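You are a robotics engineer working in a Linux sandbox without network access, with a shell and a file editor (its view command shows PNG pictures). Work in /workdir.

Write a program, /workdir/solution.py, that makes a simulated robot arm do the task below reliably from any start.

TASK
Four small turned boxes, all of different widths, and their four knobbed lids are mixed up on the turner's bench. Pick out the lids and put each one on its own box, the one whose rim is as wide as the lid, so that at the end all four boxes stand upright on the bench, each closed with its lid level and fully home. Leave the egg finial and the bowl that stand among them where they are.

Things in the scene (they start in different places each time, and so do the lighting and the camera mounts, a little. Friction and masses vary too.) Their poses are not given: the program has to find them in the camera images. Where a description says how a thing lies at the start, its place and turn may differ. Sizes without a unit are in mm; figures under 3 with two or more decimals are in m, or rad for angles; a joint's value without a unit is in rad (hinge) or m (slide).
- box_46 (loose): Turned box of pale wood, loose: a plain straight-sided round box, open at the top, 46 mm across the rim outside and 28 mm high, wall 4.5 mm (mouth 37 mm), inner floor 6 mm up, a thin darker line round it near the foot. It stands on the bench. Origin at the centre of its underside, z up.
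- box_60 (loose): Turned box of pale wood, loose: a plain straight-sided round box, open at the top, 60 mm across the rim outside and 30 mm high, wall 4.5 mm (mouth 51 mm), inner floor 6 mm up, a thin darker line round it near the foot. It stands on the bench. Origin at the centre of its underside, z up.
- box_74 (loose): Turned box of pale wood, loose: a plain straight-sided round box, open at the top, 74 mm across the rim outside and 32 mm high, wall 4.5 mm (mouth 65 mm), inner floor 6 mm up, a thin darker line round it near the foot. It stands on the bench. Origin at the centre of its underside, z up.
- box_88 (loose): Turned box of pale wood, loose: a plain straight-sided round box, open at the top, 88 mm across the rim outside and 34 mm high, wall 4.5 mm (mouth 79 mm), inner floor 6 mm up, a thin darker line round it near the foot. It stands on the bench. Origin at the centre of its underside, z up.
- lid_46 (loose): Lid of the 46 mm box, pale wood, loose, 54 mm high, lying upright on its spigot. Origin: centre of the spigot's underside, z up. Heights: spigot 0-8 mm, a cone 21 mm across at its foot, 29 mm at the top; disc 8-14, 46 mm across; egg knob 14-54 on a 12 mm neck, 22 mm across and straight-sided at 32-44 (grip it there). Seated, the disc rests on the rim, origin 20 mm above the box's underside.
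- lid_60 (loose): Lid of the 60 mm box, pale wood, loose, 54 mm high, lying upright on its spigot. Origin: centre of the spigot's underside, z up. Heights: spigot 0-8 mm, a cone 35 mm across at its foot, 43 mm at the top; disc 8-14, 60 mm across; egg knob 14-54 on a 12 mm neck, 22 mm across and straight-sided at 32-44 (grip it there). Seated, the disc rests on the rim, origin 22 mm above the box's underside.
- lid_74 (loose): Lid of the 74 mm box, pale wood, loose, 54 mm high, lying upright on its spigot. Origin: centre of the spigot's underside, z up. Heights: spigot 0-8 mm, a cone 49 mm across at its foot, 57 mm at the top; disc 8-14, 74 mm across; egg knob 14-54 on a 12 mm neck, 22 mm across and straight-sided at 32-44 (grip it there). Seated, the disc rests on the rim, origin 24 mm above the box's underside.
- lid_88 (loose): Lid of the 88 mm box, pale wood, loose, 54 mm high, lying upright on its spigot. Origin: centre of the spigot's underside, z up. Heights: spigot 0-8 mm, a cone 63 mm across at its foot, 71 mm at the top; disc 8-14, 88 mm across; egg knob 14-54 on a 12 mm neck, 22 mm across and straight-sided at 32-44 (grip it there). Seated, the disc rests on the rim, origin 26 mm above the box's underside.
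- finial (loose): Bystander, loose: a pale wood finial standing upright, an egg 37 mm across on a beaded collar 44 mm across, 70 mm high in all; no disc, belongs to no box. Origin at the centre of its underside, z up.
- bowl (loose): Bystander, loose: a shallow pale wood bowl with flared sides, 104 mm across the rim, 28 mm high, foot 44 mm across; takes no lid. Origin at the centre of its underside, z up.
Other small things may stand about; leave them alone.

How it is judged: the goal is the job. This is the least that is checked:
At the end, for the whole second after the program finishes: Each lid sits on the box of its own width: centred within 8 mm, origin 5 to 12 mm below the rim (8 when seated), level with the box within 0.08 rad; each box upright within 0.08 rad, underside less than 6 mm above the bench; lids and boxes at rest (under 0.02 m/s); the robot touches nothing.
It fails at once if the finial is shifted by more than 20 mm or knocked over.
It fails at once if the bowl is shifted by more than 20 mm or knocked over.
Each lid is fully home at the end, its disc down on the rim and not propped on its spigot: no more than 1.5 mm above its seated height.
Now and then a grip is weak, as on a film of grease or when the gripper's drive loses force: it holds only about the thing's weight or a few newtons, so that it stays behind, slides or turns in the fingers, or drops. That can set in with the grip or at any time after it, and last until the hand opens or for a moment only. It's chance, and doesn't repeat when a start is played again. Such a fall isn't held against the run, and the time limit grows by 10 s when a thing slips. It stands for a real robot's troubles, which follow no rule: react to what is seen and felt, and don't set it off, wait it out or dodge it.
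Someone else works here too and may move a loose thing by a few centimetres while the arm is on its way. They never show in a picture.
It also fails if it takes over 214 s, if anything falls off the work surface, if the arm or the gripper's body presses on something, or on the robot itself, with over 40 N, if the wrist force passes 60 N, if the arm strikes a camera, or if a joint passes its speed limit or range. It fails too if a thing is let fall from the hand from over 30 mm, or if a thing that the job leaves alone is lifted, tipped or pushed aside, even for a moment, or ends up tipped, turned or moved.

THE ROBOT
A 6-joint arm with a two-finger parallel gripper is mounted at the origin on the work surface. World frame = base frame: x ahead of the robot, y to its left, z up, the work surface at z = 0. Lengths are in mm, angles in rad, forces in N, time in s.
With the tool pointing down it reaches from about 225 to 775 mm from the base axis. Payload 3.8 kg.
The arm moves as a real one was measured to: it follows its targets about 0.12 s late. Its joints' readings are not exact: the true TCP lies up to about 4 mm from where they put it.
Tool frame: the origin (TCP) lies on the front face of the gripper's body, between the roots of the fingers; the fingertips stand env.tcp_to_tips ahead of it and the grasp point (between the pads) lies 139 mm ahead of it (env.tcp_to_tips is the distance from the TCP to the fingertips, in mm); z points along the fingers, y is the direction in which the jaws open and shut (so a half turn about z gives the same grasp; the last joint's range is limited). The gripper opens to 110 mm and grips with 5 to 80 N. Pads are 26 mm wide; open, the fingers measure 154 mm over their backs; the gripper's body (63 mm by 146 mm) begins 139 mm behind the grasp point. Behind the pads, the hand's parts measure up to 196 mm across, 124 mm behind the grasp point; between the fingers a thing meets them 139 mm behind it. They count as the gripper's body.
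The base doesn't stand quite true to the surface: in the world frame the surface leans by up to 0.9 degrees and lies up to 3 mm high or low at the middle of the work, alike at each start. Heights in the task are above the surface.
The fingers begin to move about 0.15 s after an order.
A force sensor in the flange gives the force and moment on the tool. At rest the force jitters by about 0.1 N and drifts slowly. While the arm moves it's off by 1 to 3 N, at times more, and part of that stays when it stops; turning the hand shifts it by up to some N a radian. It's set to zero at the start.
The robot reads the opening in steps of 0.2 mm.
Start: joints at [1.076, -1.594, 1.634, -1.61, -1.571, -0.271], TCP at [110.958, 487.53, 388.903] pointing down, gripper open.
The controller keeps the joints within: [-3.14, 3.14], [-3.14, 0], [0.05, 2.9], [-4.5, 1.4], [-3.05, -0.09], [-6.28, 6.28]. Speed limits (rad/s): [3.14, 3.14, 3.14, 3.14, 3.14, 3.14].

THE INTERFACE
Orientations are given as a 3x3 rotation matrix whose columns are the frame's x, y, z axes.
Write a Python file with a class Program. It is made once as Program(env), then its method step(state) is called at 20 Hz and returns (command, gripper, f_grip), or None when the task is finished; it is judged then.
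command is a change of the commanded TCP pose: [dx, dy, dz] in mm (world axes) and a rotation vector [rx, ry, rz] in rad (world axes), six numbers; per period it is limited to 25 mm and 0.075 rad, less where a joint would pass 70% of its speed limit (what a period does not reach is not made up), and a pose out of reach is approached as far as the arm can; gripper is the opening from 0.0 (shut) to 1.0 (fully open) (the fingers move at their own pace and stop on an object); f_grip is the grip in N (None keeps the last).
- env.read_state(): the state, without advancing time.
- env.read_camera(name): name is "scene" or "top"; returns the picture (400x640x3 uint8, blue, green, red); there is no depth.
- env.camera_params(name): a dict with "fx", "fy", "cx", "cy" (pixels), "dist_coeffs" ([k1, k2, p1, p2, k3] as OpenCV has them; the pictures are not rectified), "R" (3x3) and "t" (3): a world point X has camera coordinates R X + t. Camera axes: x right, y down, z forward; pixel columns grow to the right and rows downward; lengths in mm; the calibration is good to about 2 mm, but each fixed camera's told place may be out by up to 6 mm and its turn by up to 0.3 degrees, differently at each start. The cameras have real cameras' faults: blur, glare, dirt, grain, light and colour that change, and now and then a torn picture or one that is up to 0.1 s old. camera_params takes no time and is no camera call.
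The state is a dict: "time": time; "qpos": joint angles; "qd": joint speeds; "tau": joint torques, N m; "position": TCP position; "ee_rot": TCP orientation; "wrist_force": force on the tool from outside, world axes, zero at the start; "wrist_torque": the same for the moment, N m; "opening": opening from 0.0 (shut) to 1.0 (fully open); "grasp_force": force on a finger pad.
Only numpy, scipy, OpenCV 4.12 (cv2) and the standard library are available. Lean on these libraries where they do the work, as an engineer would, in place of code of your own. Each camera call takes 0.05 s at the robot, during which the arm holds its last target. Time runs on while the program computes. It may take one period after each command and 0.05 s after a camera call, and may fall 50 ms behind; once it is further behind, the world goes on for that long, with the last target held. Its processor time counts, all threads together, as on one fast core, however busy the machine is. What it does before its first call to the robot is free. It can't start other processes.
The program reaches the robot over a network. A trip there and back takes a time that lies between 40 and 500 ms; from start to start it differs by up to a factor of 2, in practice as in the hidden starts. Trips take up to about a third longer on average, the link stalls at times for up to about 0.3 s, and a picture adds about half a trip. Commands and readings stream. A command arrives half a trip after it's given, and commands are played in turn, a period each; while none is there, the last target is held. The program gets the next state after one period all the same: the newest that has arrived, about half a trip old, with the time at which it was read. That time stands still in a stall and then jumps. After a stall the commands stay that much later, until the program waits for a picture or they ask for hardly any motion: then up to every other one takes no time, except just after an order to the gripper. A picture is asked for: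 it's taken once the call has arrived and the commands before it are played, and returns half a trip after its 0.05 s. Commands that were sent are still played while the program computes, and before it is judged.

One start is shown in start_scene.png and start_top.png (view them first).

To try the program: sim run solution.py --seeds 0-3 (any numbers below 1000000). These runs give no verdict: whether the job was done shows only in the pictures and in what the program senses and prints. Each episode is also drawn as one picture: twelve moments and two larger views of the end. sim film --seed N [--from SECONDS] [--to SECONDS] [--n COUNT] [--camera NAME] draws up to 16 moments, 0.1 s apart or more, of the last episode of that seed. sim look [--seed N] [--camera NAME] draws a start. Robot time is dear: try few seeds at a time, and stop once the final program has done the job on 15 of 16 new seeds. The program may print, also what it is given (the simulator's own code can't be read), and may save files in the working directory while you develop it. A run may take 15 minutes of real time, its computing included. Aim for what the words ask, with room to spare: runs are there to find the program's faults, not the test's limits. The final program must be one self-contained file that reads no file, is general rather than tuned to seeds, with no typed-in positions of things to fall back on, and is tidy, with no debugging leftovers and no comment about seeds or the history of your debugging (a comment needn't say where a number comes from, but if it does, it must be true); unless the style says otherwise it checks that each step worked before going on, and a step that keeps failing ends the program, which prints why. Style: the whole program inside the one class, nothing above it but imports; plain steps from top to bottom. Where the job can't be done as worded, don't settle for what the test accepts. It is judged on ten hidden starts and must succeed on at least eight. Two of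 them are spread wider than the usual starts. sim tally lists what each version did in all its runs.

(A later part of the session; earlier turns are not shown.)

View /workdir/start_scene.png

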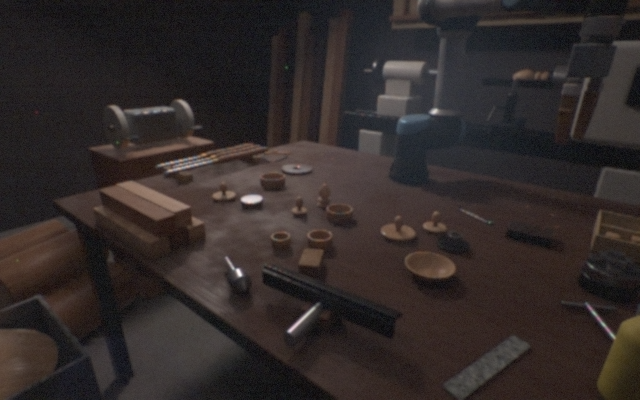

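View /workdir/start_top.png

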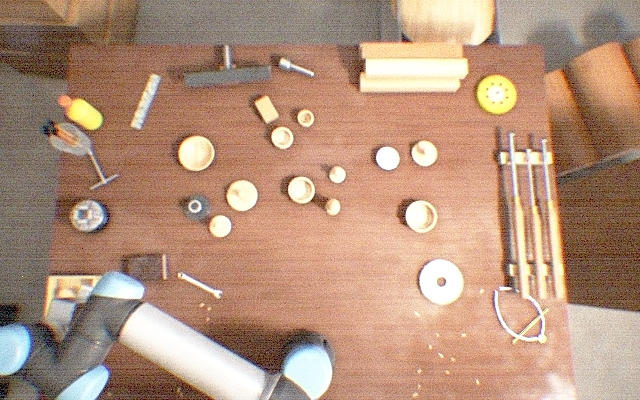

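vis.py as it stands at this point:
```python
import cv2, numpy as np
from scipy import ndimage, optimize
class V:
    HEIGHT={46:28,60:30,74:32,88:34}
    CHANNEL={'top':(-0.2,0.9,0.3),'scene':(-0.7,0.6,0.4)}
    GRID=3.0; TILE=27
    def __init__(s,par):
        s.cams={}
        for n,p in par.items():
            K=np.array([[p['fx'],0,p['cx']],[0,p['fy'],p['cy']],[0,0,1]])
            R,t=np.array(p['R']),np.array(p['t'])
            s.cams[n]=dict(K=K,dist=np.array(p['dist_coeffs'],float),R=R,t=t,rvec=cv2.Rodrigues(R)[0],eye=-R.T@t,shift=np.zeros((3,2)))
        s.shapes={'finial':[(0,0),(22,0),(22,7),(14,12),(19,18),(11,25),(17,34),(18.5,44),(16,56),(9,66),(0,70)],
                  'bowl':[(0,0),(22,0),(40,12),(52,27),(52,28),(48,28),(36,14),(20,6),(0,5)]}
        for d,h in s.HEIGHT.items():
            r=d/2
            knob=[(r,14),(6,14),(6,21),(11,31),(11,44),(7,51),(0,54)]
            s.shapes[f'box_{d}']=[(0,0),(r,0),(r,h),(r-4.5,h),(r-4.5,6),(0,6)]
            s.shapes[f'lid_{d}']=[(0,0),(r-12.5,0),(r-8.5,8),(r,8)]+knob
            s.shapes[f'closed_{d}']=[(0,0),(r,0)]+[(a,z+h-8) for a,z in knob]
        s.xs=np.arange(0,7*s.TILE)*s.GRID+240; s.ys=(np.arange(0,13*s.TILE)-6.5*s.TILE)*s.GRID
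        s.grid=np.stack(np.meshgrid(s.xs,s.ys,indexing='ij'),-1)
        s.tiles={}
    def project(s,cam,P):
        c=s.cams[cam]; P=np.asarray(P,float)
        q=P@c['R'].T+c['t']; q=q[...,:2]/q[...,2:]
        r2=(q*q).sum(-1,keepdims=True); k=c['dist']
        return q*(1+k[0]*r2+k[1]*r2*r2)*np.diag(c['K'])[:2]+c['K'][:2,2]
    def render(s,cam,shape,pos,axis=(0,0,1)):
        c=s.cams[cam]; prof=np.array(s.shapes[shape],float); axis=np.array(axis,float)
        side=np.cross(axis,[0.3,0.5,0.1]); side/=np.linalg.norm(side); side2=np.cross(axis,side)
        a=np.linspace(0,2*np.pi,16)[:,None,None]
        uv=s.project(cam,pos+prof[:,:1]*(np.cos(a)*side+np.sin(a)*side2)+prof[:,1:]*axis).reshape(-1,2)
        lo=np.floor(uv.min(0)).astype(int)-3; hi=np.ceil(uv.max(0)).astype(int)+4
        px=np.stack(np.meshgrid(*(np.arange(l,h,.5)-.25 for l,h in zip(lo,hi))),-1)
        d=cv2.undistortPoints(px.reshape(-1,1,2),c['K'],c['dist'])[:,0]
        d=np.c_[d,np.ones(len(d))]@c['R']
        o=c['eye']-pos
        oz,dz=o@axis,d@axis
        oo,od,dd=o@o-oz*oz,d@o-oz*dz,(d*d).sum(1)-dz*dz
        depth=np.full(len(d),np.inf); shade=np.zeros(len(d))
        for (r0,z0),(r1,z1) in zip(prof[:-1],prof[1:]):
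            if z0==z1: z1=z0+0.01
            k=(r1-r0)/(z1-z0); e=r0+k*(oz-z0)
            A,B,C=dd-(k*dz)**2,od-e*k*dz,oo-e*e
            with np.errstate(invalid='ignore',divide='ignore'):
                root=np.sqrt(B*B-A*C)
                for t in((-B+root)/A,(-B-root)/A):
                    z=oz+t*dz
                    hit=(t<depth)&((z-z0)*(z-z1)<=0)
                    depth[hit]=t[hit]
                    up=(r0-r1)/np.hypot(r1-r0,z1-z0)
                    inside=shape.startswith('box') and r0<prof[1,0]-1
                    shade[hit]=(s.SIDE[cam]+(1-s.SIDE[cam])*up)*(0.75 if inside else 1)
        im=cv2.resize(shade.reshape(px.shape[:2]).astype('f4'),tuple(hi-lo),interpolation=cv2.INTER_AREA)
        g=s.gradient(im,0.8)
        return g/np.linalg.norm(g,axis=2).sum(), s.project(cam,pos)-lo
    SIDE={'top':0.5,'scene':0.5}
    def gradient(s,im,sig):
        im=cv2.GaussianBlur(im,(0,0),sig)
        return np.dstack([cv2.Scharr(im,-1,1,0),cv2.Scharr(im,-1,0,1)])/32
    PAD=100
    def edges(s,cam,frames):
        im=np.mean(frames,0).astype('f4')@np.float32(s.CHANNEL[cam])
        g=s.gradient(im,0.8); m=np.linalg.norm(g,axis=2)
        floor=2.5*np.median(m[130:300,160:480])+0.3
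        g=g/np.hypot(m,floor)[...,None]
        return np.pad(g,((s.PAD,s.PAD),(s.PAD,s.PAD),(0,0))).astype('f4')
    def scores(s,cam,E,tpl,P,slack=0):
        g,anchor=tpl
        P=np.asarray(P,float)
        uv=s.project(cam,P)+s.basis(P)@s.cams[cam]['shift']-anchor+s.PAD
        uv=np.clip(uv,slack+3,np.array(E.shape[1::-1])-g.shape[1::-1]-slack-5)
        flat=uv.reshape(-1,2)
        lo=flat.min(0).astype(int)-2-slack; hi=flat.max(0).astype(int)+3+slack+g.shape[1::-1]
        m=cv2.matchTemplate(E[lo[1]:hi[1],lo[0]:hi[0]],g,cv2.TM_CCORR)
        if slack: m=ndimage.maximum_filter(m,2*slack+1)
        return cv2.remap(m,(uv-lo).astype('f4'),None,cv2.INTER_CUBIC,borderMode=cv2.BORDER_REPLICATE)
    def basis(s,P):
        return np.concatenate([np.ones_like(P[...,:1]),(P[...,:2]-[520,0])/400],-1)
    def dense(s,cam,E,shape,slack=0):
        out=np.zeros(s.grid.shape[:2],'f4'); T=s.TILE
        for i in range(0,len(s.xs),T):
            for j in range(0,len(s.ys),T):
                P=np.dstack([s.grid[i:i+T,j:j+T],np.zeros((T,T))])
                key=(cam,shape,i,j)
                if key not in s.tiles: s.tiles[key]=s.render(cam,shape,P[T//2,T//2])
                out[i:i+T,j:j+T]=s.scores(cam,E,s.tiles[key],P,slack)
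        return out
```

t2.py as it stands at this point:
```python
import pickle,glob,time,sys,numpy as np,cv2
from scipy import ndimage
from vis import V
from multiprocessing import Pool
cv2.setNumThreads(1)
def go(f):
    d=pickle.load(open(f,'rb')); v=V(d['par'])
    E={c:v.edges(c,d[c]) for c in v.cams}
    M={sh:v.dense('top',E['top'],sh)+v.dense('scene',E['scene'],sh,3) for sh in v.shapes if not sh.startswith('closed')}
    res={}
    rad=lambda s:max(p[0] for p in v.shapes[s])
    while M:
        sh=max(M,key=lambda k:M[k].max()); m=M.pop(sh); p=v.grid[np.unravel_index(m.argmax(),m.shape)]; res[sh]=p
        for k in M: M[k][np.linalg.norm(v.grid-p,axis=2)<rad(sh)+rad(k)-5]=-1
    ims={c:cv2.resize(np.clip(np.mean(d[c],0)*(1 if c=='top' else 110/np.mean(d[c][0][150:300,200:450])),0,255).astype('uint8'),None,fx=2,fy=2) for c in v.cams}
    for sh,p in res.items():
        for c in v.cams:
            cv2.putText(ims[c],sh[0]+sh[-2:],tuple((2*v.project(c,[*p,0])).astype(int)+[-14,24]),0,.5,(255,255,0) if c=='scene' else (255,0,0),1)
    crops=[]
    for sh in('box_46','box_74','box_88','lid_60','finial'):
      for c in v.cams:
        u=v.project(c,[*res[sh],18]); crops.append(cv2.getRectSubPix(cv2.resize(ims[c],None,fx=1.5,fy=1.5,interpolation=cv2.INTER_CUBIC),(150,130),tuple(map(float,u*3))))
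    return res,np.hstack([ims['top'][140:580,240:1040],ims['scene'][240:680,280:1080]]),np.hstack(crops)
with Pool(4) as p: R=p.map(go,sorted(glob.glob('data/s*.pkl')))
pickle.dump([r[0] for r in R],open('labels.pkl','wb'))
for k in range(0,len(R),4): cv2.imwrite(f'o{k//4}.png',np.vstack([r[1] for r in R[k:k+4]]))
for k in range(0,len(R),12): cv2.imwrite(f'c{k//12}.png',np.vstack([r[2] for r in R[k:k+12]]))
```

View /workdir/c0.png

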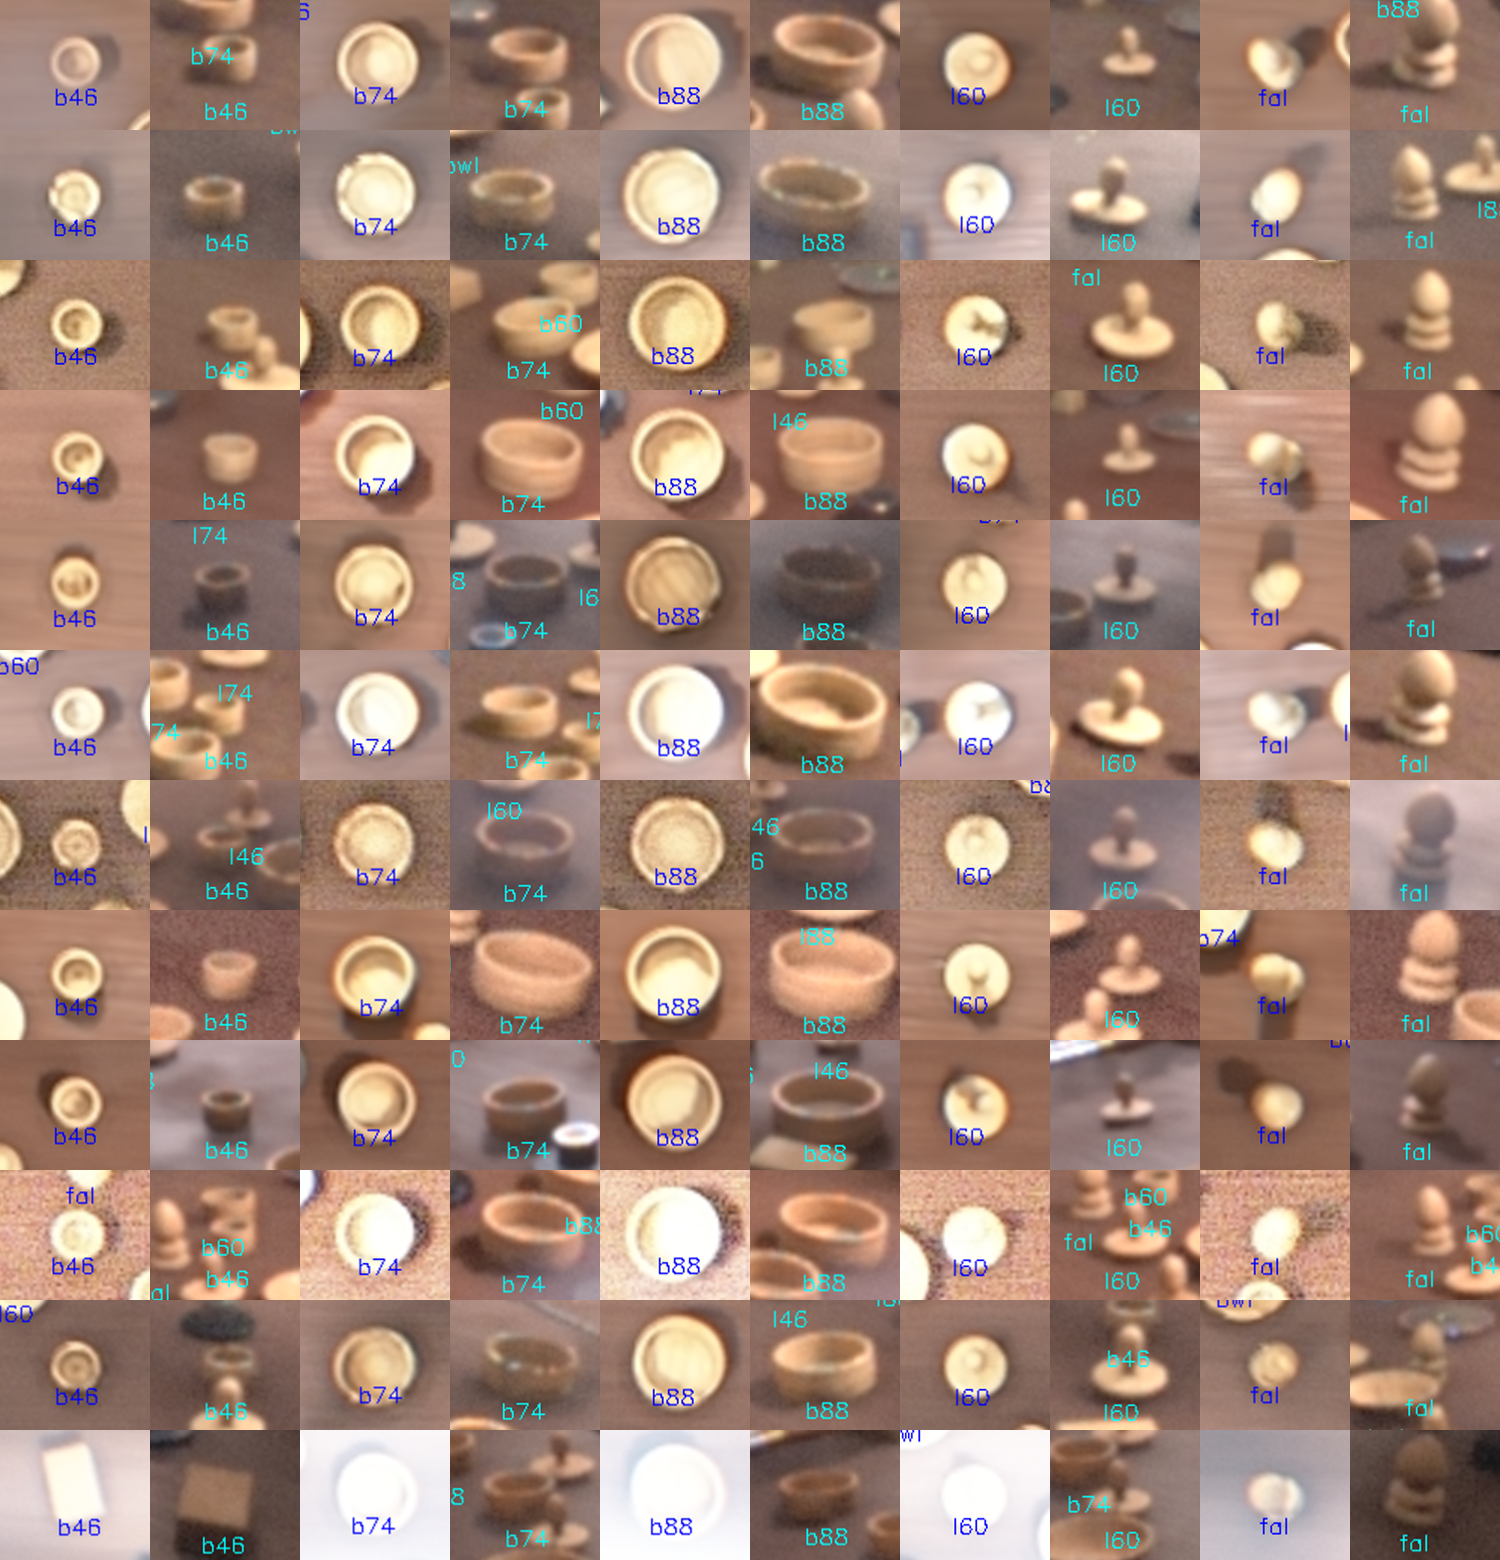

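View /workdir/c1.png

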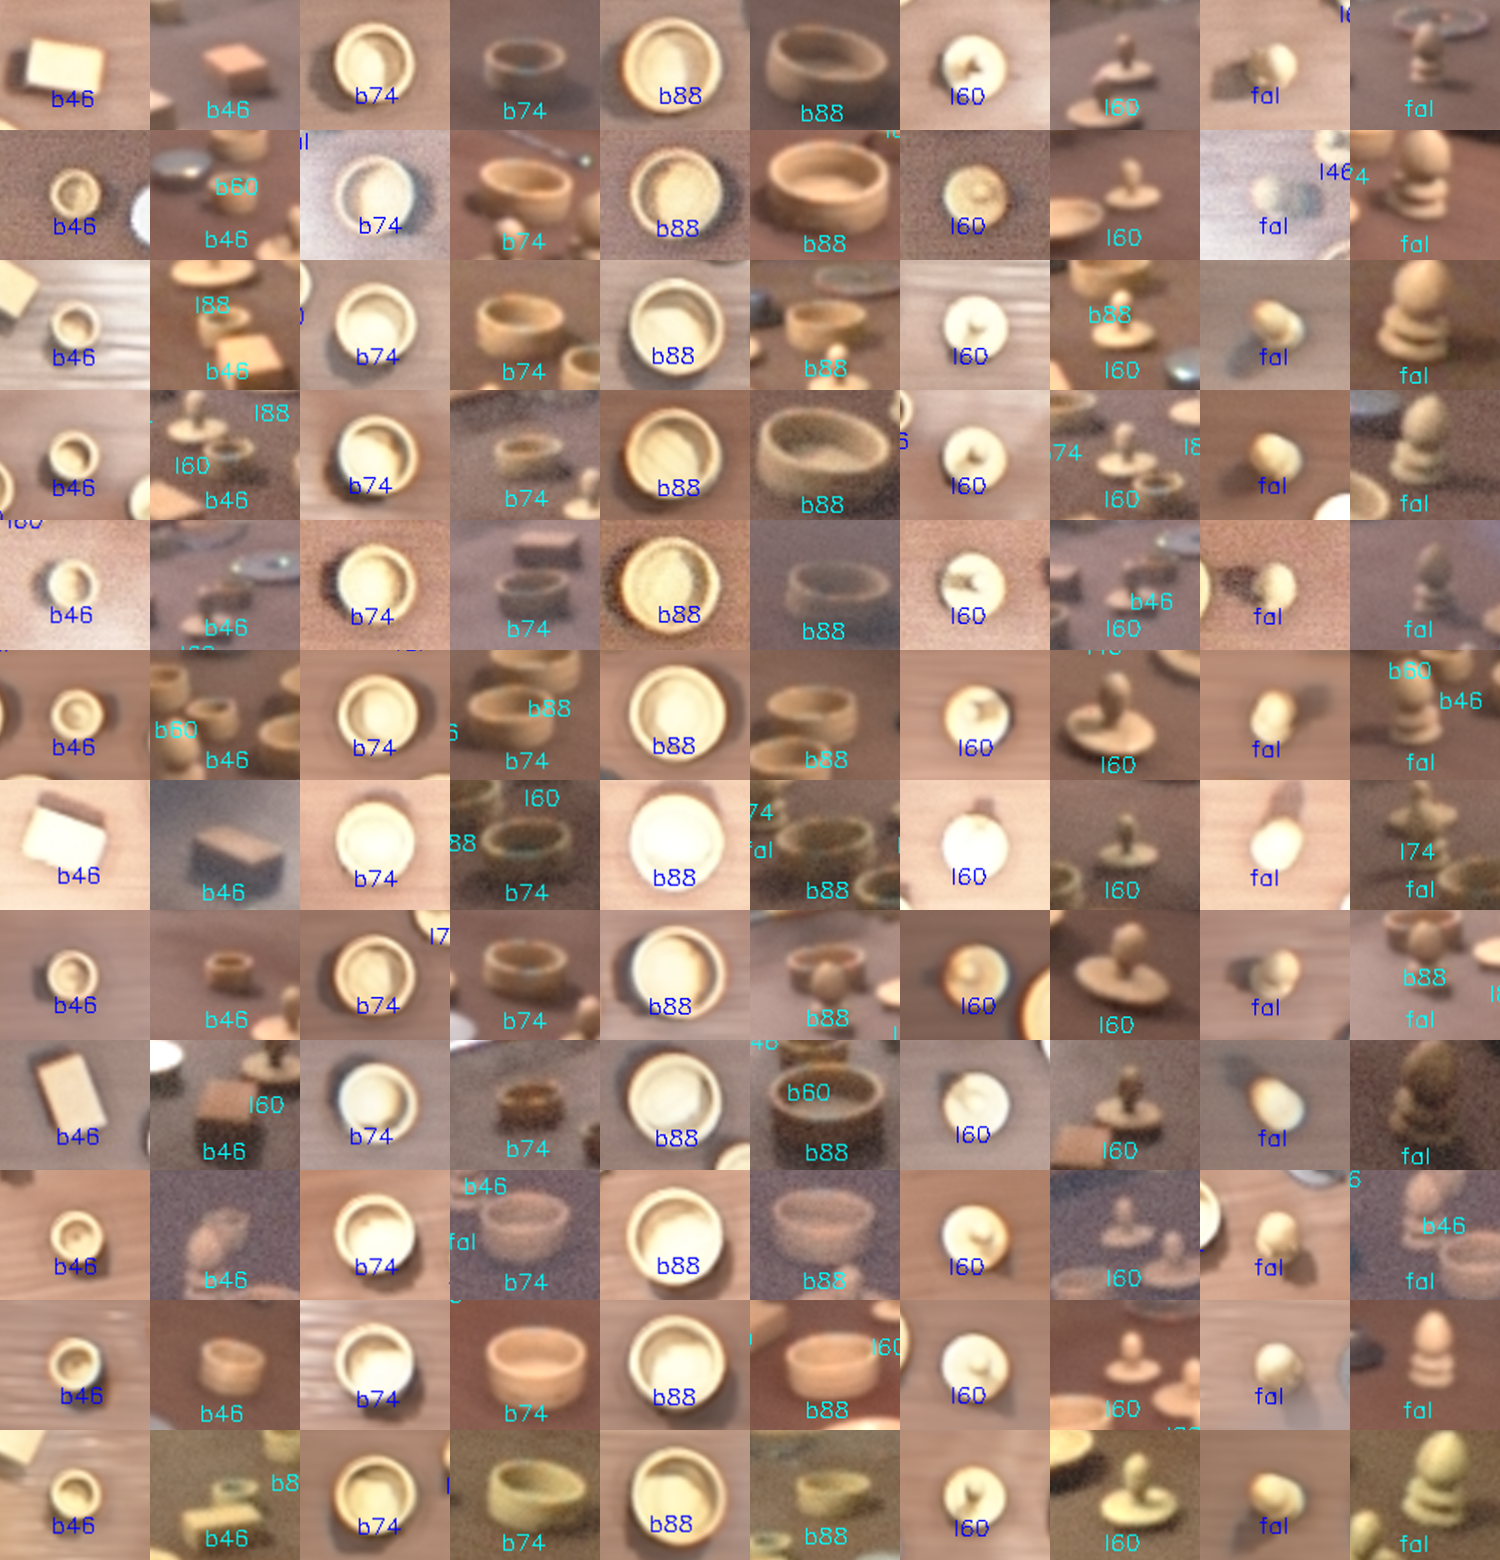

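```bash
cd /workdir; python3 - <<'E'
s=open('vis.py').read()
s=s.replace("""        g=s.gradient(im,0.8)
        return g/np.linalg.norm(g,axis=2).sum(), s.project(cam,pos)-lo""","""        g=s.gradient(im,s.SIG); m=np.linalg.norm(g,axis=2)
        return s.harm(g,m/m.sum())*np.repeat(np.float32(s.HW),2), s.project(cam,pos)-lo""")
s=s.replace("""        g=g/np.hypot(m,floor)[...,None]
""","""        g=s.harm(g,m/np.hypot(m,floor))
""").replace("floor=2.5*","floor=s.FL*").replace("g=s.gradient(im,0.8); m=","g=s.gradient(im,s.SIG2); m=").replace("(0.75 if inside else 1)","(s.INS[cam] if inside else 1)")
s=s.replace("    PAD=100","""    PAD=100; SIG=0.8; SIG2=0.8; FL=2.5; HW=(0.5,0.5); ORD=(1,2); INS={'top':.75,'scene':.75}
    def harm(s,g,w):
        a=np.arctan2(g[...,1],g[...,0])
        return np.dstack([w*f(k*a) for k in s.ORD for f in(np.cos,np.sin)])""")
open('vis.py','w').write(s)
E
cat > t3.py <<'E'
import pickle,glob,time,sys,numpy as np,cv2
from scipy import ndimage
from vis import V
from multiprocessing import Pool
cv2.setNumThreads(1)
L=pickle.load(open('labels.pkl','rb'))
L[12]['box_46']=np.array([633,-38.]);L[18]['box_46']=np.array([429,-112.]);L[11]['box_46']=np.array([447,-97.]);L[20]['box_46']=np.array([553,-290.]);L[11]['lid_74']=np.array([365,-292.])
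def go(a):
    i,cfg=a
    d=pickle.load(open(f'data/s{i:03d}.pkl','rb')); v=V(d['par'])
    for k in cfg: setattr(v,k,cfg[k])
    E={c:v.edges(c,d[c][:2]) for c in v.cams}
    out={}
    rad=lambda s:max(p[0] for p in v.shapes[s])
    for sh in L[i]:
        if sh=='bowl': continue
        a=v.dense('top',E['top'],sh);b=v.dense('scene',E['scene'],sh,2)
        near=np.linalg.norm(v.grid-L[i][sh],axis=2)<25
        free=np.ones_like(near)
        for k in L[i]: free&=np.linalg.norm(v.grid-L[i][k],axis=2)>35
        m=a+b*0.7
        j=np.argmax(np.where(near,m,-9))
        out[sh]=(m[near].max()-m[~near].max(),m[near].max()-m[free].max(),a.flat[j],b.flat[j],a[near].max()-a[free].max(),b[near].max()-b[~near].max())
    return out
cfgs=eval(sys.argv[1])
with Pool(4) as p:
  for cfg in cfgs:
    R=p.map(go,[(i,cfg) for i in range(24)])
    print(cfg)
    for g in('box','lid','fin'):
        A=np.array([r[k] for r in R for k in r if k.startswith(g)]); N=[(i,k) for i,r in enumerate(R) for k in r if k.startswith(g)]
        o=np.argsort(A[:,1])[:4]
        print('  ',g,'mean',A.mean(0).round(2),'p5',np.percentile(A,5,axis=0).round(2),[(N[j],round(float(A[j,1]),2)) for j in o],flush=True)
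E
OMP_NUM_THREADS=1 python3 t3.py "[{'HW':(1,0)},{},{'ORD':(1,3)},{'SIDE':{'top':.3,'scene':.25}},{'SIDE':{'top':.7,'scene':.7}},{'INS':{'top':.5,'scene':.4}},{'INS':{'top':1,'scene':1}},{'FL':5},{'SIG':.6,'SIG2':.6},{'CHANNEL':{'top':(-.7,1.2,.3),'scene':(-.9,.55,.5)}}]"
```

```text
{'HW': (1, 0)}
   box mean [ 0.16  0.44  0.79  0.47  0.28 -0.05] p5 [-0.06  0.04  0.68  0.22  0.01 -0.28] [((20, 'box_46'), -0.1), ((11, 'box_46'), -0.03), ((18, 'box_46'), -0.02), ((15, 'box_46'), -0.0)]
   lid mean [0.41 0.62 0.86 0.79 0.26 0.01] p5 [ 0.21  0.28  0.74  0.59  0.1  -0.07] [((11, 'lid_74'), -0.47), ((16, 'lid_46'), 0.11), ((16, 'lid_60'), 0.25), ((18, 'lid_60'), 0.25)]
   fin mean [0.11 0.45 0.76 0.57 0.19 0.03] p5 [-0.08  0.18  0.62  0.29 -0.05 -0.14] [((12, 'finial'), 0.15), ((13, 'finial'), 0.17), ((16, 'finial'), 0.21), ((22, 'finial'), 0.24)]
{}
   box mean [ 0.16  0.44  0.79  0.44  0.28 -0.03] p5 [-0.02  0.06  0.69  0.22 -0.   -0.21] [((20, 'box_60'), -0.0), ((11, 'box_46'), -0.0), ((0, 'box_60'), 0.0), ((20, 'box_46'), 0.03)]
   lid mean [0.4  0.62 0.84 0.74 0.25 0.02] p5 [ 0.2   0.25  0.71  0.54  0.07 -0.07] [((11, 'lid_74'), -0.49), ((16, 'lid_60'), 0.18), ((16, 'lid_46'), 0.21), ((20, 'lid_74'), 0.22)]
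   fin mean [0.1  0.44 0.71 0.49 0.18 0.04] p5 [-0.1   0.16  0.52  0.23 -0.08 -0.11] [((12, 'finial'), 0.08), ((13, 'finial'), 0.15), ((16, 'finial'), 0.18), ((0, 'finial'), 0.3)]
{'ORD': (1, 3)}
   box mean [ 0.17  0.49  0.75  0.37  0.32 -0.02] p5 [-0.01  0.15  0.65  0.15 -0.02 -0.23] [((0, 'box_60'), -0.07), ((20, 'box_60'), 0.05), ((1, 'box_60'), 0.13), ((16, 'box_46'), 0.14)]
   lid mean [0.41 0.62 0.81 0.68 0.26 0.03] p5 [ 0.17  0.24  0.68  0.46  0.08 -0.06] [((11, 'lid_74'), -0.47), ((16, 'lid_60'), 0.16), ((18, 'lid_60'), 0.2), ((16, 'lid_46'), 0.21)]
   fin mean [0.09 0.44 0.67 0.41 0.21 0.04] p5 [-0.11  0.16  0.49  0.13 -0.02 -0.09] [((12, 'finial'), 0.09), ((16, 'finial'), 0.16), ((13, 'finial'), 0.18), ((21, 'finial'), 0.24)]
{'SIDE': {'top': 0.3, 'scene': 0.25}}
   box mean [0.23 0.44 0.78 0.46 0.27 0.01] p5 [ 0.06  0.15  0.66  0.28  0.01 -0.13] [((20, 'box_60'), -0.03), ((0, 'box_60'), 0.07), ((16, 'box_46'), 0.11), ((20, 'box_74'), 0.14)]
   lid mean [0.39 0.6  0.82 0.74 0.24 0.02] p5 [ 0.22  0.26  0.68  0.57  0.06 -0.07] [((11, 'lid_74'), -0.5), ((16, 'lid_46'), 0.09), ((20, 'lid_74'), 0.24), ((16, 'lid_60'), 0.25)]
   fin mean [0.09 0.41 0.68 0.47 0.17 0.05] p5 [-0.08  0.18  0.51  0.22 -0.06 -0.11] [((12, 'finial'), 0.08), ((13, 'finial'), 0.17), ((16, 'finial'), 0.19), ((21, 'finial'), 0.29)]
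{'SIDE': {'top': 0.7, 'scene': 0.7}}
   box mean [ 0.13  0.44  0.81  0.44  0.29 -0.07] p5 [-0.09  0.01  0.69  0.17 -0.01 -0.3 ] [((11, 'box_46'), -0.09), ((0, 'box_60'), -0.07), ((20, 'box_46'), -0.03), ((19, 'box_60'), 0.0)]
   lid mean [0.4  0.62 0.86 0.73 0.25 0.02] p5 [ 0.2   0.25  0.73  0.48  0.07 -0.09] [((11, 'lid_74'), -0.48), ((16, 'lid_60'), 0.11), ((18, 'lid_60'), 0.21), ((20, 'lid_74'), 0.24)]
   fin mean [0.1  0.45 0.74 0.51 0.19 0.02] p5 [-0.14  0.14  0.52  0.23 -0.11 -0.11] [((12, 'finial'), 0.08), ((13, 'finial'), 0.14), ((16, 'finial'), 0.16), ((19, 'finial'), 0.26)]
{'INS': {'top': 0.5, 'scene': 0.4}}
   box mean [ 0.2   0.47  0.77  0.41  0.31 -0.03] p5 [ 0.01  0.14  0.67  0.21  0.03 -0.24] [((11, 'box_46'), 0.02), ((0, 'box_60'), 0.08), ((20, 'box_46'), 0.1), ((20, 'box_60'), 0.11)]
   lid mean [0.4  0.62 0.84 0.74 0.25 0.02] p5 [ 0.2   0.25  0.71  0.54  0.07 -0.07] [((11, 'lid_74'), -0.49), ((16, 'lid_60'), 0.18), ((16, 'lid_46'), 0.21), ((20, 'lid_74'), 0.22)]
   fin mean [0.1  0.44 0.71 0.49 0.18 0.04] p5 [-0.1   0.16  0.52  0.23 -0.08 -0.11] [((12, 'finial'), 0.08), ((13, 'finial'), 0.15), ((16, 'finial'), 0.18), ((0, 'finial'), 0.3)]
{'INS': {'top': 1, 'scene': 1}}
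   box mean [ 0.11  0.38  0.76  0.46  0.22 -0.04] p5 [-0.09 -0.01  0.65  0.21 -0.   -0.22] [((11, 'box_46'), -0.08), ((20, 'box_60'), -0.06), ((20, 'box_46'), -0.05), ((14, 'box_46'), -0.01)]
   lid mean [0.4  0.62 0.84 0.74 0.25 0.02] p5 [ 0.2   0.25  0.71  0.54  0.07 -0.07] [((11, 'lid_74'), -0.49), ((16, 'lid_60'), 0.18), ((16, 'lid_46'), 0.21), ((20, 'lid_74'), 0.22)]
   fin mean [0.1  0.44 0.71 0.49 0.18 0.04] p5 [-0.1   0.16  0.52  0.23 -0.08 -0.11] [((12, 'finial'), 0.08), ((13, 'finial'), 0.15), ((16, 'finial'), 0.18), ((0, 'finial'), 0.3)]
{'FL': 5}
   box mean [ 0.14  0.41  0.74  0.37  0.27 -0.03] p5 [-0.06  0.06  0.56  0.17  0.   -0.19] [((11, 'box_46'), -0.07), ((20, 'box_60'), -0.05), ((14, 'box_46'), 0.02), ((0, 'box_60'), 0.02)]
   lid mean [0.38 0.58 0.79 0.65 0.24 0.02] p5 [ 0.17  0.22  0.62  0.44  0.06 -0.09] [((11, 'lid_74'), -0.41), ((16, 'lid_60'), 0.17), ((16, 'lid_46'), 0.17), ((20, 'lid_74'), 0.18)]
   fin mean [0.07 0.38 0.65 0.41 0.16 0.02] p5 [-0.11  0.1   0.46  0.18 -0.14 -0.1 ] [((12, 'finial'), 0.03), ((13, 'finial'), 0.09), ((16, 'finial'), 0.14), ((19, 'finial'), 0.25)]
{'SIG': 0.6, 'SIG2': 0.6}
   box mean [ 0.2   0.47  0.78  0.44  0.31 -0.01] p5 [ 0.01  0.14  0.65  0.22  0.04 -0.18] [((20, 'box_60'), 0.03), ((0, 'box_60'), 0.06), ((11, 'box_46'), 0.07), ((20, 'box_46'), 0.1)]
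   lid mean [0.43 0.64 0.84 0.73 0.28 0.02] p5 [ 0.26  0.31  0.7   0.53  0.09 -0.06] [((11, 'lid_74'), -0.51), ((16, 'lid_46'), 0.2), ((16, 'lid_60'), 0.25), ((20, 'lid_74'), 0.27)]
   fin mean [0.11 0.44 0.7  0.48 0.19 0.05] p5 [-0.08  0.16  0.51  0.22 -0.08 -0.09] [((12, 'finial'), 0.1), ((13, 'finial'), 0.15), ((16, 'finial'), 0.19), ((21, 'finial'), 0.3)]
{'CHANNEL': {'top': (-0.7, 1.2, 0.3), 'scene': (-0.9, 0.55, 0.5)}}
   box mean [ 0.16  0.46  0.8   0.44  0.3  -0.05] p5 [-0.03  0.12  0.69  0.21  0.03 -0.25] [((14, 'box_46'), 0.03), ((20, 'box_46'), 0.06), ((20, 'box_60'), 0.08), ((0, 'box_60'), 0.08)]
   lid mean [0.37 0.66 0.84 0.74 0.27 0.01] p5 [ 0.18  0.37  0.66  0.55  0.08 -0.08] [((11, 'lid_74'), -0.49), ((16, 'lid_46'), 0.23), ((18, 'lid_60'), 0.26), ((20, 'lid_74'), 0.35)]
   fin mean [0.1  0.47 0.74 0.5  0.21 0.03] p5 [-0.12  0.23  0.57  0.2  -0.05 -0.09] [((13, 'finial'), 0.17), ((12, 'finial'), 0.23), ((16, 'finial'), 0.26), ((0, 'finial'), 0.32)]
```

```bash
cd /workdir; python3 - <<'E'
s=open('vis.py').read()
s=s.replace("""        im=cv2.resize(shade.reshape(px.shape[:2]).astype('f4'),tuple(hi-lo),interpolation=cv2.INTER_AREA)
""","""        im=cv2.resize(shade.reshape(px.shape[:2]).astype('f4'),tuple(hi-lo),interpolation=cv2.INTER_AREA)
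        mask=cv2.resize((np.isfinite(depth)*(s.MB+shade*(1-s.MB))).reshape(px.shape[:2]).astype('f4'),tuple(hi-lo),interpolation=cv2.INTER_AREA)
        o=s.gradient(mask,1.0); o*=s.CW[cam]/np.linalg.norm(o,axis=2).sum()
""").replace("return s.harm(g,m/m.sum())*np.repeat(np.float32(s.HW),2),","return np.dstack([s.harm(g,m/m.sum())*np.repeat(np.float32(s.HW),2)*(1-s.CW[cam]),o]),")
s=s.replace("""        return np.pad(g,""","""        o=s.gradient(np.mean(frames,0).astype('f4')@np.float32(s.CH),1.2); m=np.linalg.norm(o,axis=2)
        g=np.dstack([g,o/np.hypot(m,s.FL*np.median(m[130:300,160:480])+0.2)[...,None]])
        return np.pad(g,""")
s=s.replace("m=cv2.matchTemplate(E[lo[1]:hi[1],lo[0]:hi[0]],g,cv2.TM_CCORR)","m=sum(cv2.matchTemplate(E[lo[1]:hi[1],lo[0]:hi[0],k:k+2].copy(),g[...,k:k+2].copy(),cv2.TM_CCORR) for k in range(0,g.shape[2],2))")
s=s.replace("SIDE={'top':0.5,'scene':0.5}","SIDE={'top':0.4,'scene':0.25}; CW={'top':.2,'scene':.35}; CH=(-1,.6,.4); MB=.6").replace("SIG=0.8; SIG2=0.8","SIG=0.6; SIG2=0.65").replace("ORD=(1,2); INS={'top':.75,'scene':.75}","ORD=(1,3); INS={'top':.5,'scene':.5}")
open('vis.py','w').write(s)
import pickle,cv2,numpy as np
from vis import V
d=pickle.load(open('data/s011.pkl','rb')); v=V(d['par']); print(v.project('top',[365,-292,14]),v.project('scene',[365,-292,14]))
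E={c:v.edges(c,d[c]) for c in v.cams}
a=v.dense('top',E['top'],'lid_74');b=v.dense('scene',E['scene'],'lid_74',2)
m=np.where(np.linalg.norm(v.grid-[365,-292],axis=2)<70,a+b,0);j=m.argmax();print(v.grid.reshape(-1,2)[j],a.flat[j],b.flat[j])
cv2.imwrite('z.png',cv2.resize(np.vstack([np.clip((i[130:260,300:500].astype('f4')-200)*4.6,0,255).astype('uint8') for i in d['top']]),None,fx=3,fy=3))
E
OMP_NUM_THREADS=1 python3 t3.py "[{},{'CW':{'top':0,'scene':0}},{'CW':{'top':0,'scene':.5}},{'CW':{'top':.35,'scene':.35}},{'ORD':(1,2,3),'HW':(.4,.3,.3)},{'FL':1.5},{'SIDE':{'top':.25,'scene':.1}},{'CHANNEL':{'top':(-.5,1.1,.3),'scene':(-.5,.6,.4)}}]"
```

View /workdir/z.png

```text
[408.77431296 232.14010996] [283.38205555 173.30649508]
[ 411.  -313.5] 0.20564926 0.69123507
{}
   box mean [0.29 0.54 0.68 0.42 0.4  0.01] p5 [ 0.1   0.27  0.41  0.27  0.21 -0.15] [((18, 'box_46'), 0.17), ((16, 'box_46'), 0.25), ((20, 'box_46'), 0.25), ((9, 'box_46'), 0.26)]
   lid mean [0.35 0.66 0.72 0.71 0.33 0.02] p5 [ 0.15  0.4   0.41  0.52  0.13 -0.08] [((11, 'lid_74'), -0.45), ((16, 'lid_46'), 0.26), ((11, 'lid_46'), 0.31), ((18, 'lid_60'), 0.31)]
   fin mean [0.09 0.46 0.63 0.46 0.23 0.05] p5 [-0.09  0.28  0.41  0.2   0.   -0.07] [((13, 'finial'), 0.24), ((6, 'finial'), 0.28), ((18, 'finial'), 0.28), ((0, 'finial'), 0.29)]
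{'CW': {'top': 0, 'scene': 0}}
   box mean [0.32 0.55 0.72 0.36 0.38 0.03] p5 [ 0.13  0.25  0.6   0.19  0.04 -0.1 ] [((0, 'box_60'), 0.11), ((20, 'box_60'), 0.15), ((16, 'box_60'), 0.2), ((1, 'box_60'), 0.21)]
   lid mean [0.43 0.62 0.8  0.68 0.28 0.02] p5 [ 0.22  0.29  0.65  0.49  0.08 -0.07] [((11, 'lid_74'), -0.51), ((16, 'lid_46'), 0.13), ((18, 'lid_74'), 0.25), ((16, 'lid_60'), 0.25)]
   fin mean [0.08 0.42 0.64 0.38 0.2  0.06] p5 [-0.06  0.18  0.48  0.16 -0.02 -0.09] [((12, 'finial'), 0.09), ((21, 'finial'), 0.18), ((16, 'finial'), 0.18), ((13, 'finial'), 0.22)]
{'CW': {'top': 0, 'scene': 0.5}}
   box mean [ 0.29  0.56  0.72  0.45  0.38 -0.01] p5 [ 0.1   0.29  0.6   0.28  0.04 -0.18] [((0, 'box_60'), 0.21), ((18, 'box_46'), 0.22), ((15, 'box_46'), 0.27), ((18, 'box_60'), 0.28)]
   lid mean [0.42 0.7  0.81 0.72 0.28 0.01] p5 [ 0.25  0.44  0.65  0.55  0.08 -0.09] [((11, 'lid_74'), -0.44), ((16, 'lid_46'), 0.2), ((18, 'lid_60'), 0.4), ((18, 'lid_74'), 0.41)]
   fin mean [0.08 0.48 0.64 0.49 0.2  0.04] p5 [-0.08  0.26  0.48  0.29 -0.02 -0.06] [((16, 'finial'), 0.26), ((12, 'finial'), 0.26), ((13, 'finial'), 0.28), ((22, 'finial'), 0.32)]
{'CW': {'top': 0.35, 'scene': 0.35}}
   box mean [0.24 0.5  0.66 0.43 0.37 0.01] p5 [ 0.02  0.18  0.27  0.25  0.08 -0.15] [((18, 'box_46'), -0.09), ((18, 'box_88'), 0.01), ((9, 'box_46'), 0.11), ((18, 'box_74'), 0.16)]
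   lid mean [0.28 0.6  0.67 0.71 0.3  0.02] p5 [ 0.02  0.27  0.24  0.51  0.   -0.08] [((11, 'lid_74'), -0.45), ((11, 'lid_46'), 0.14), ((14, 'lid_60'), 0.23), ((18, 'lid_60'), 0.25)]
   fin mean [0.09 0.42 0.62 0.46 0.21 0.05] p5 [-0.12  0.21  0.29  0.2  -0.02 -0.07] [((18, 'finial'), 0.05), ((6, 'finial'), 0.2), ((13, 'finial'), 0.22), ((9, 'finial'), 0.23)]
{'ORD': (1, 2, 3), 'HW': (0.4, 0.3, 0.3)}
   box mean [0.26 0.54 0.7  0.44 0.4  0.01] p5 [ 0.09  0.25  0.42  0.28  0.21 -0.13] [((18, 'box_46'), 0.14), ((14, 'box_46'), 0.22), ((20, 'box_46'), 0.22), ((16, 'box_46'), 0.25)]
   lid mean [0.34 0.66 0.73 0.71 0.33 0.02] p5 [ 0.12  0.37  0.42  0.53  0.13 -0.08] [((11, 'lid_74'), -0.46), ((16, 'lid_46'), 0.26), ((11, 'lid_46'), 0.28), ((18, 'lid_60'), 0.32)]
   fin mean [0.09 0.44 0.63 0.47 0.22 0.05] p5 [-0.08  0.26  0.42  0.21 -0.01 -0.08] [((13, 'finial'), 0.2), ((6, 'finial'), 0.26), ((18, 'finial'), 0.28), ((16, 'finial'), 0.28)]
{'FL': 1.5}
   box mean [0.3  0.56 0.7  0.46 0.41 0.01] p5 [ 0.11  0.29  0.44  0.3   0.2  -0.17] [((18, 'box_46'), 0.13), ((20, 'box_46'), 0.27), ((18, 'box_88'), 0.27), ((9, 'box_46'), 0.28)]
   lid mean [0.36 0.68 0.74 0.74 0.33 0.02] p5 [ 0.16  0.42  0.45  0.57  0.13 -0.08] [((11, 'lid_74'), -0.49), ((16, 'lid_46'), 0.27), ((18, 'lid_60'), 0.33), ((11, 'lid_46'), 0.33)]
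   fin mean [0.1  0.47 0.64 0.5  0.24 0.05] p5 [-0.09  0.29  0.45  0.23  0.04 -0.08] [((18, 'finial'), 0.27), ((0, 'finial'), 0.29), ((6, 'finial'), 0.29), ((13, 'finial'), 0.3)]
{'SIDE': {'top': 0.25, 'scene': 0.1}}
   box mean [0.32 0.56 0.68 0.43 0.41 0.03] p5 [ 0.15  0.31  0.41  0.28  0.21 -0.09] [((18, 'box_46'), 0.2), ((9, 'box_46'), 0.21), ((16, 'box_46'), 0.27), ((18, 'box_88'), 0.29)]
   lid mean [0.35 0.66 0.71 0.69 0.33 0.02] p5 [ 0.13  0.39  0.4   0.54  0.13 -0.08] [((11, 'lid_74'), -0.44), ((16, 'lid_46'), 0.22), ((11, 'lid_46'), 0.31), ((18, 'lid_60'), 0.33)]
   fin mean [0.08 0.44 0.6  0.45 0.22 0.05] p5 [-0.08  0.26  0.4   0.21  0.01 -0.08] [((18, 'finial'), 0.26), ((13, 'finial'), 0.26), ((6, 'finial'), 0.28), ((0, 'finial'), 0.29)]
{'CHANNEL': {'top': (-0.5, 1.1, 0.3), 'scene': (-0.5, 0.6, 0.4)}}
   box mean [0.28 0.55 0.68 0.43 0.4  0.02] p5 [ 0.09  0.29  0.41  0.26  0.2  -0.15] [((18, 'box_46'), 0.15), ((20, 'box_46'), 0.22), ((16, 'box_46'), 0.24), ((18, 'box_88'), 0.25)]
   lid mean [0.34 0.66 0.73 0.7  0.34 0.02] p5 [ 0.13  0.4   0.39  0.53  0.11 -0.06] [((11, 'lid_74'), -0.45), ((16, 'lid_46'), 0.26), ((11, 'lid_46'), 0.27), ((18, 'lid_60'), 0.28)]
   fin mean [0.1  0.46 0.64 0.46 0.23 0.05] p5 [-0.08  0.28  0.43  0.18  0.01 -0.07] [((13, 'finial'), 0.26), ((0, 'finial'), 0.28), ((6, 'finial'), 0.28), ((18, 'finial'), 0.28)]
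```

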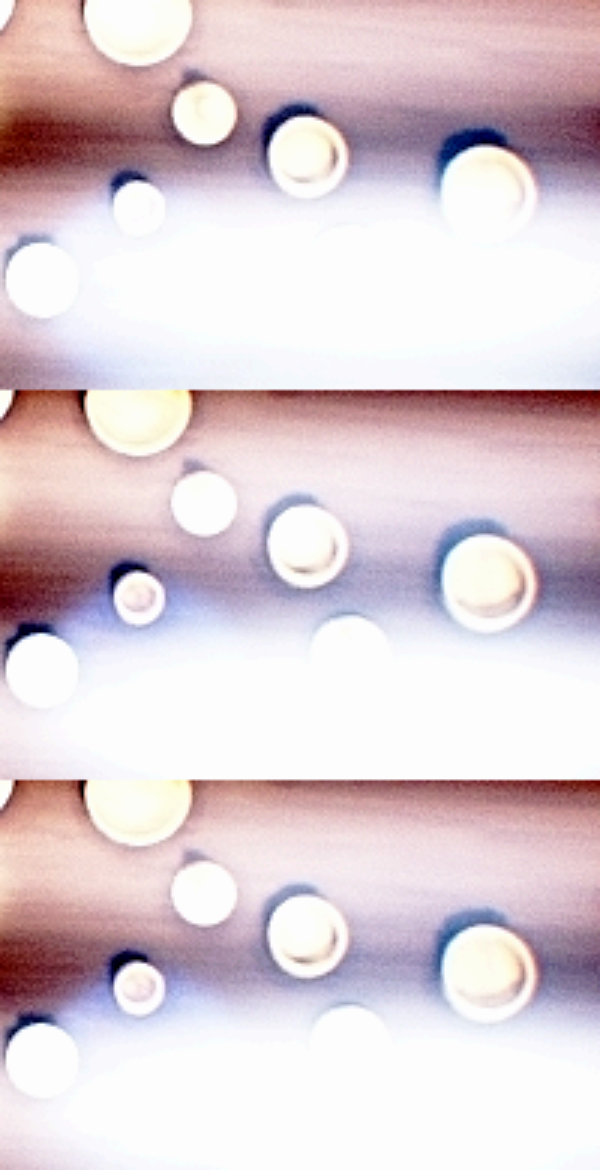

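```bash
cd /workdir; python3 - <<'E'
import pickle,glob,numpy as np,cv2
for f in sorted(glob.glob('data/s*.pkl')):
    d=pickle.load(open(f,'rb'))
    for c in('top','scene'):
        g=[cv2.cvtColor(i,cv2.COLOR_BGR2GRAY).astype('f4') for i in d[c]]
        g=[cv2.GaussianBlur(x,(0,0),1)-cv2.GaussianBlur(x,(0,0),4) for x in g]
        for a,b in((0,1),(1,2)):
            cc=[np.corrcoef(g[a][r:r+20].ravel(),g[b][r:r+20].ravel())[0,1] for r in range(0,400,20)]
            if min(cc)<0.6*np.median(cc): print(f,c,a,b,np.round(cc,1))
E
cat > mech.py <<'E'
import numpy as np, cv2
from scipy.spatial.transform import Rotation as Rot
class Program:
    def __init__(s,env):
        s.env=env; s.g=s.run(); s.open=1.0
    def step(s,st):
        s.st=st
        d=next(s.g,None)
        return None if d is None else (d,s.open,10.)
    def go(s,p,v):
        d=np.array(p)-s.p; n=int(np.linalg.norm(d)/v*20*1.57)+1
        for w in np.diff((1-np.cos(np.linspace(0,np.pi,n+1)))/2): yield np.r_[d*w,0,0,0]
        s.p=np.array(p,float)
    def wait(s,n):
        for _ in range(n): yield np.zeros(6)
    def run(s):
        s.p=s.st['position'].copy(); L=s.env.tcp_to_tips
        im=np.mean([s.env.read_camera('top') for _ in range(2)],0).astype('uint8'); P=s.env.camera_params('top')
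        occ=np.linalg.norm(cv2.GaussianBlur(im,(0,0),1.5).astype('f4')-cv2.medianBlur(im,51),axis=2)>40
        dist=cv2.distanceTransform((~occ).astype('uint8'),cv2.DIST_L2,5)*2.9
        s.open=0.
        o=[]
        for i in range(40):
            yield np.zeros(6); o.append((round(s.st['time'],2),round(s.st['opening']*110,1),round(s.st['grasp_force'],1)))
        print(o[::2])
        first=True
        for c in((380,380),(660,200),(660,-200),(400,-380),(330,0)):
            G=np.array([[c[0]+a,c[1]+b,0] for a in range(-50,51,10) for b in range(-70,71,10)],float)
            q=G@P['R'].T+P['t']; u=(q[:,:2]/q[:,2:]*P['fx']+[P['cx'],P['cy']]).astype(int)
            k=dist[u[:,1],u[:,0]]; x,y,_=G[k.argmax()]
            if k.max()<42: continue
            yield from s.go([x,y,L+110],400)
            yield from s.go([x,y,L+12],200)
            yield from s.wait(18)
            err=s.st['position']-s.p
            f0=s.st['wrist_force'].copy(); log=[]
            while s.st['wrist_force'][2]-f0[2]<3 and s.p[2]>L-12:
                s.p[2]-=.15; yield np.r_[0,0,-.15,0,0,0]; log.append((s.st['position'][2]-L,s.st['wrist_force'][2]-f0[2]))
            z=s.st['position'][2]-L
            for _ in range(14):
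                s.p[2]+=.15;yield np.r_[0,0,.15,0,0,0]; log.append((s.st['position'][2]-L,s.st['wrist_force'][2]-f0[2]))
            print('touch',x,y,round(z,2),'err',err.round(2),'f0',f0.round(1))
            if first: print(np.round(log[-24:],2).tolist()); first=False
            yield from s.go([x,y,L+110],200)
E
sim run mech.py --seeds 3,7 
```

```text
data/s006.pkl top 0 1 [0.4 0.4 0.8 0.9 0.9 0.8 0.9 0.9 0.9 0.9 0.9 0.9 0.8 0.9 0.9 0.9 0.9 0.8
 0.9 0.9]
data/s006.pkl top 1 2 [0.5 0.5 0.8 0.9 0.9 0.9 0.9 0.9 0.9 0.9 0.9 0.9 0.8 0.9 0.9 0.9 0.8 0.8
 0.9 0.9]
data/s009.pkl top 1 2 [0.4 0.5 0.6 0.8 0.7 0.5 0.7 0.8 0.8 0.8 0.9 0.8 0.7 0.8 0.8 0.7 0.7 0.6
 0.6 0.6]
data/s016.pkl top 1 2 [0.7 0.5 0.9 0.9 0.9 0.9 0.9 0.9 0.9 0.9 0.9 0.9 0.9 0.9 0.9 0.9 0.9 0.9
 0.9 0.8]
data/s020.pkl scene 0 1 [1.  1.  1.  1.  0.9 1.  0.9 1.  0.9 0.9 1.  0.9 0.9 0.9 0.9 1.  0.9 0.8
 0.7 0.5]
data/s020.pkl scene 1 2 [1.  1.  1.  1.  0.9 1.  0.9 1.  0.9 0.9 1.  0.9 0.9 0.9 0.9 1.  0.9 0.8
 0.7 0.5]
data/s021.pkl scene 0 1 [0.8 0.7 0.9 0.8 0.9 0.8 0.8 0.7 0.8 0.9 0.8 0.9 0.8 0.7 0.6 0.7 0.7 0.7
 0.6 0.4]
data/s021.pkl scene 1 2 [0.8 0.7 0.9 0.8 0.9 0.8 0.8 0.7 0.8 0.9 0.8 0.9 0.8 0.7 0.6 0.7 0.7 0.7
 0.6 0.4]
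seed 3: ran (51.85 s)
  peaks (forces smoothed over 0.04 s; joint_speed as a share of its limit): {'wrist_N': 20.56, 'joint_speed': 0.25}; upsets: ['lid_46 was moved 25 mm at 23.2 s']
  printed:
    [(0.84, 109.9, 0.0), (0.94, 109.9, 0.0), (1.02, 109.9, 0.0), (1.13, 109.9, 0.0), (1.24, 109.5, 0.0), (1.34, 81.0, 0.0), (1.43, 44.3, 0.0), (1.54, 7.1, 0.0), (1.64, 0.9, 0.0), (1.74, 0.5, 0.0), (1.84, 0.5, 0.0), (1.93, 0.5, 0.0), (2.03, 0.5, 0.0), (2.12, 0.5, 0.0), (2.23, 0.5, 0.0), (2.34, 0.5, 0.0), (2.43, 0.5, 0.0), (2.53, 0.5, 0.0), (2.64, 0.5, 0.0), (2.74, 0.5, 0.0)]
    touch 340.0 340.0 -1.18 err [-0. -0. -0.] f0 [-0.1  0.1 -0.9]
    [[0.11, 0.62], [-0.09, 0.66], [-0.24, 0.59], [-0.39, 0.65], [-0.54, 0.27], [-0.69, 0.43], [-0.84, 0.2], [-0.95, 1.01], [-1.1, 2.93], [-1.18, 3.51], [-1.3, 4.88], [-1.39, 6.46], [-1.46, 7.33], [-1.57, 9.24], [-1.66, 10.67], [-1.74, 12.46], [-1.83, 14.48], [-1.92, 15.83], [-1.94, 16.47], [-1.89, 15.42], [-1.81, 13.7], [-1.73, 12.66], [-1.67, 11.49], [-1.56, 9.32]]
    touch 650.0 210.0 -2.59 err [ 0.   -0.01  0.  ] f0 [-0.5 -0.5 -0.3]
    touch 700.0 -150.0 -1.24 err [-0. -0.  0.] f0 [-0.3  0.5 -0.6]
    touch 450.0 -450.0 1.45 err [-0.   -0.01  0.01] f0 [ 0.1 -0.2 -0.4]
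    touch 280.0 60.0 0.96 err [-0.01  0.   -0.  ] f0 [-0.2 -0.1 -0.2]
seed 7: ran (51.78 s)
  peaks (forces smoothed over 0.04 s; joint_speed as a share of its limit): {'wrist_N': 20.74, 'joint_speed': 0.25}
  printed:
    [(0.82, 109.9, 0.0), (0.92, 109.9, 0.0), (1.03, 109.9, 0.0), (1.12, 109.9, 0.0), (1.23, 109.5, 0.0), (1.33, 77.9, 0.0), (1.43, 40.8, 0.0), (1.53, 5.9, 0.0), (1.62, 0.9, 0.0), (1.73, 0.5, 0.0), (1.82, 0.5, 0.0), (1.93, 0.5, 0.0), (2.02, 0.5, 0.0), (2.12, 0.5, 0.0), (2.23, 0.5, 0.0), (2.31, 0.5, 0.0), (2.42, 0.5, 0.0), (2.52, 0.5, 0.0), (2.62, 0.5, 0.0), (2.72, 0.5, 0.0)]
    touch 330.0 450.0 -1.94 err [-0.   -0.01 -0.  ] f0 [-0.2 -0.   0.7]
    [[-0.74, 0.01], [-0.86, -0.43], [-1.05, -0.87], [-1.14, -0.94], [-1.34, -0.55], [-1.49, -0.47], [-1.63, 0.03], [-1.73, 0.89], [-1.84, 2.14], [-1.94, 3.61], [-2.02, 4.75], [-2.1, 6.21], [-2.18, 7.42], [-2.25, 8.62], [-2.35, 10.57], [-2.43, 11.18], [-2.46, 12.48], [-2.48, 12.49], [-2.41, 11.27], [-2.36, 10.31], [-2.28, 8.7], [-2.19, 7.66], [-2.15, 7.04], [-2.01, 4.61]]
    touch 680.0 200.0 -2.74 err [-0.01 -0.01 -0.  ] f0 [-0.2 -0.3  0.6]
    touch 660.0 -240.0 -0.64 err [-0.01 -0.   -0.01] f0 [-0.2 -0.   0.6]
    touch 350.0 -450.0 2.01 err [-0.02 -0.01 -0.  ] f0 [ 0.2 -0.7  0.2]
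    touch 280.0 30.0 1.03 err [-0.02 -0.    0.01] f0 [ 0.4 -0.5  0.8]
seed 3 drawn, picture: /workdir/pics/film_26_3.png
seed 7 drawn, picture: /workdir/pics/film_26_7.png
2 run
```

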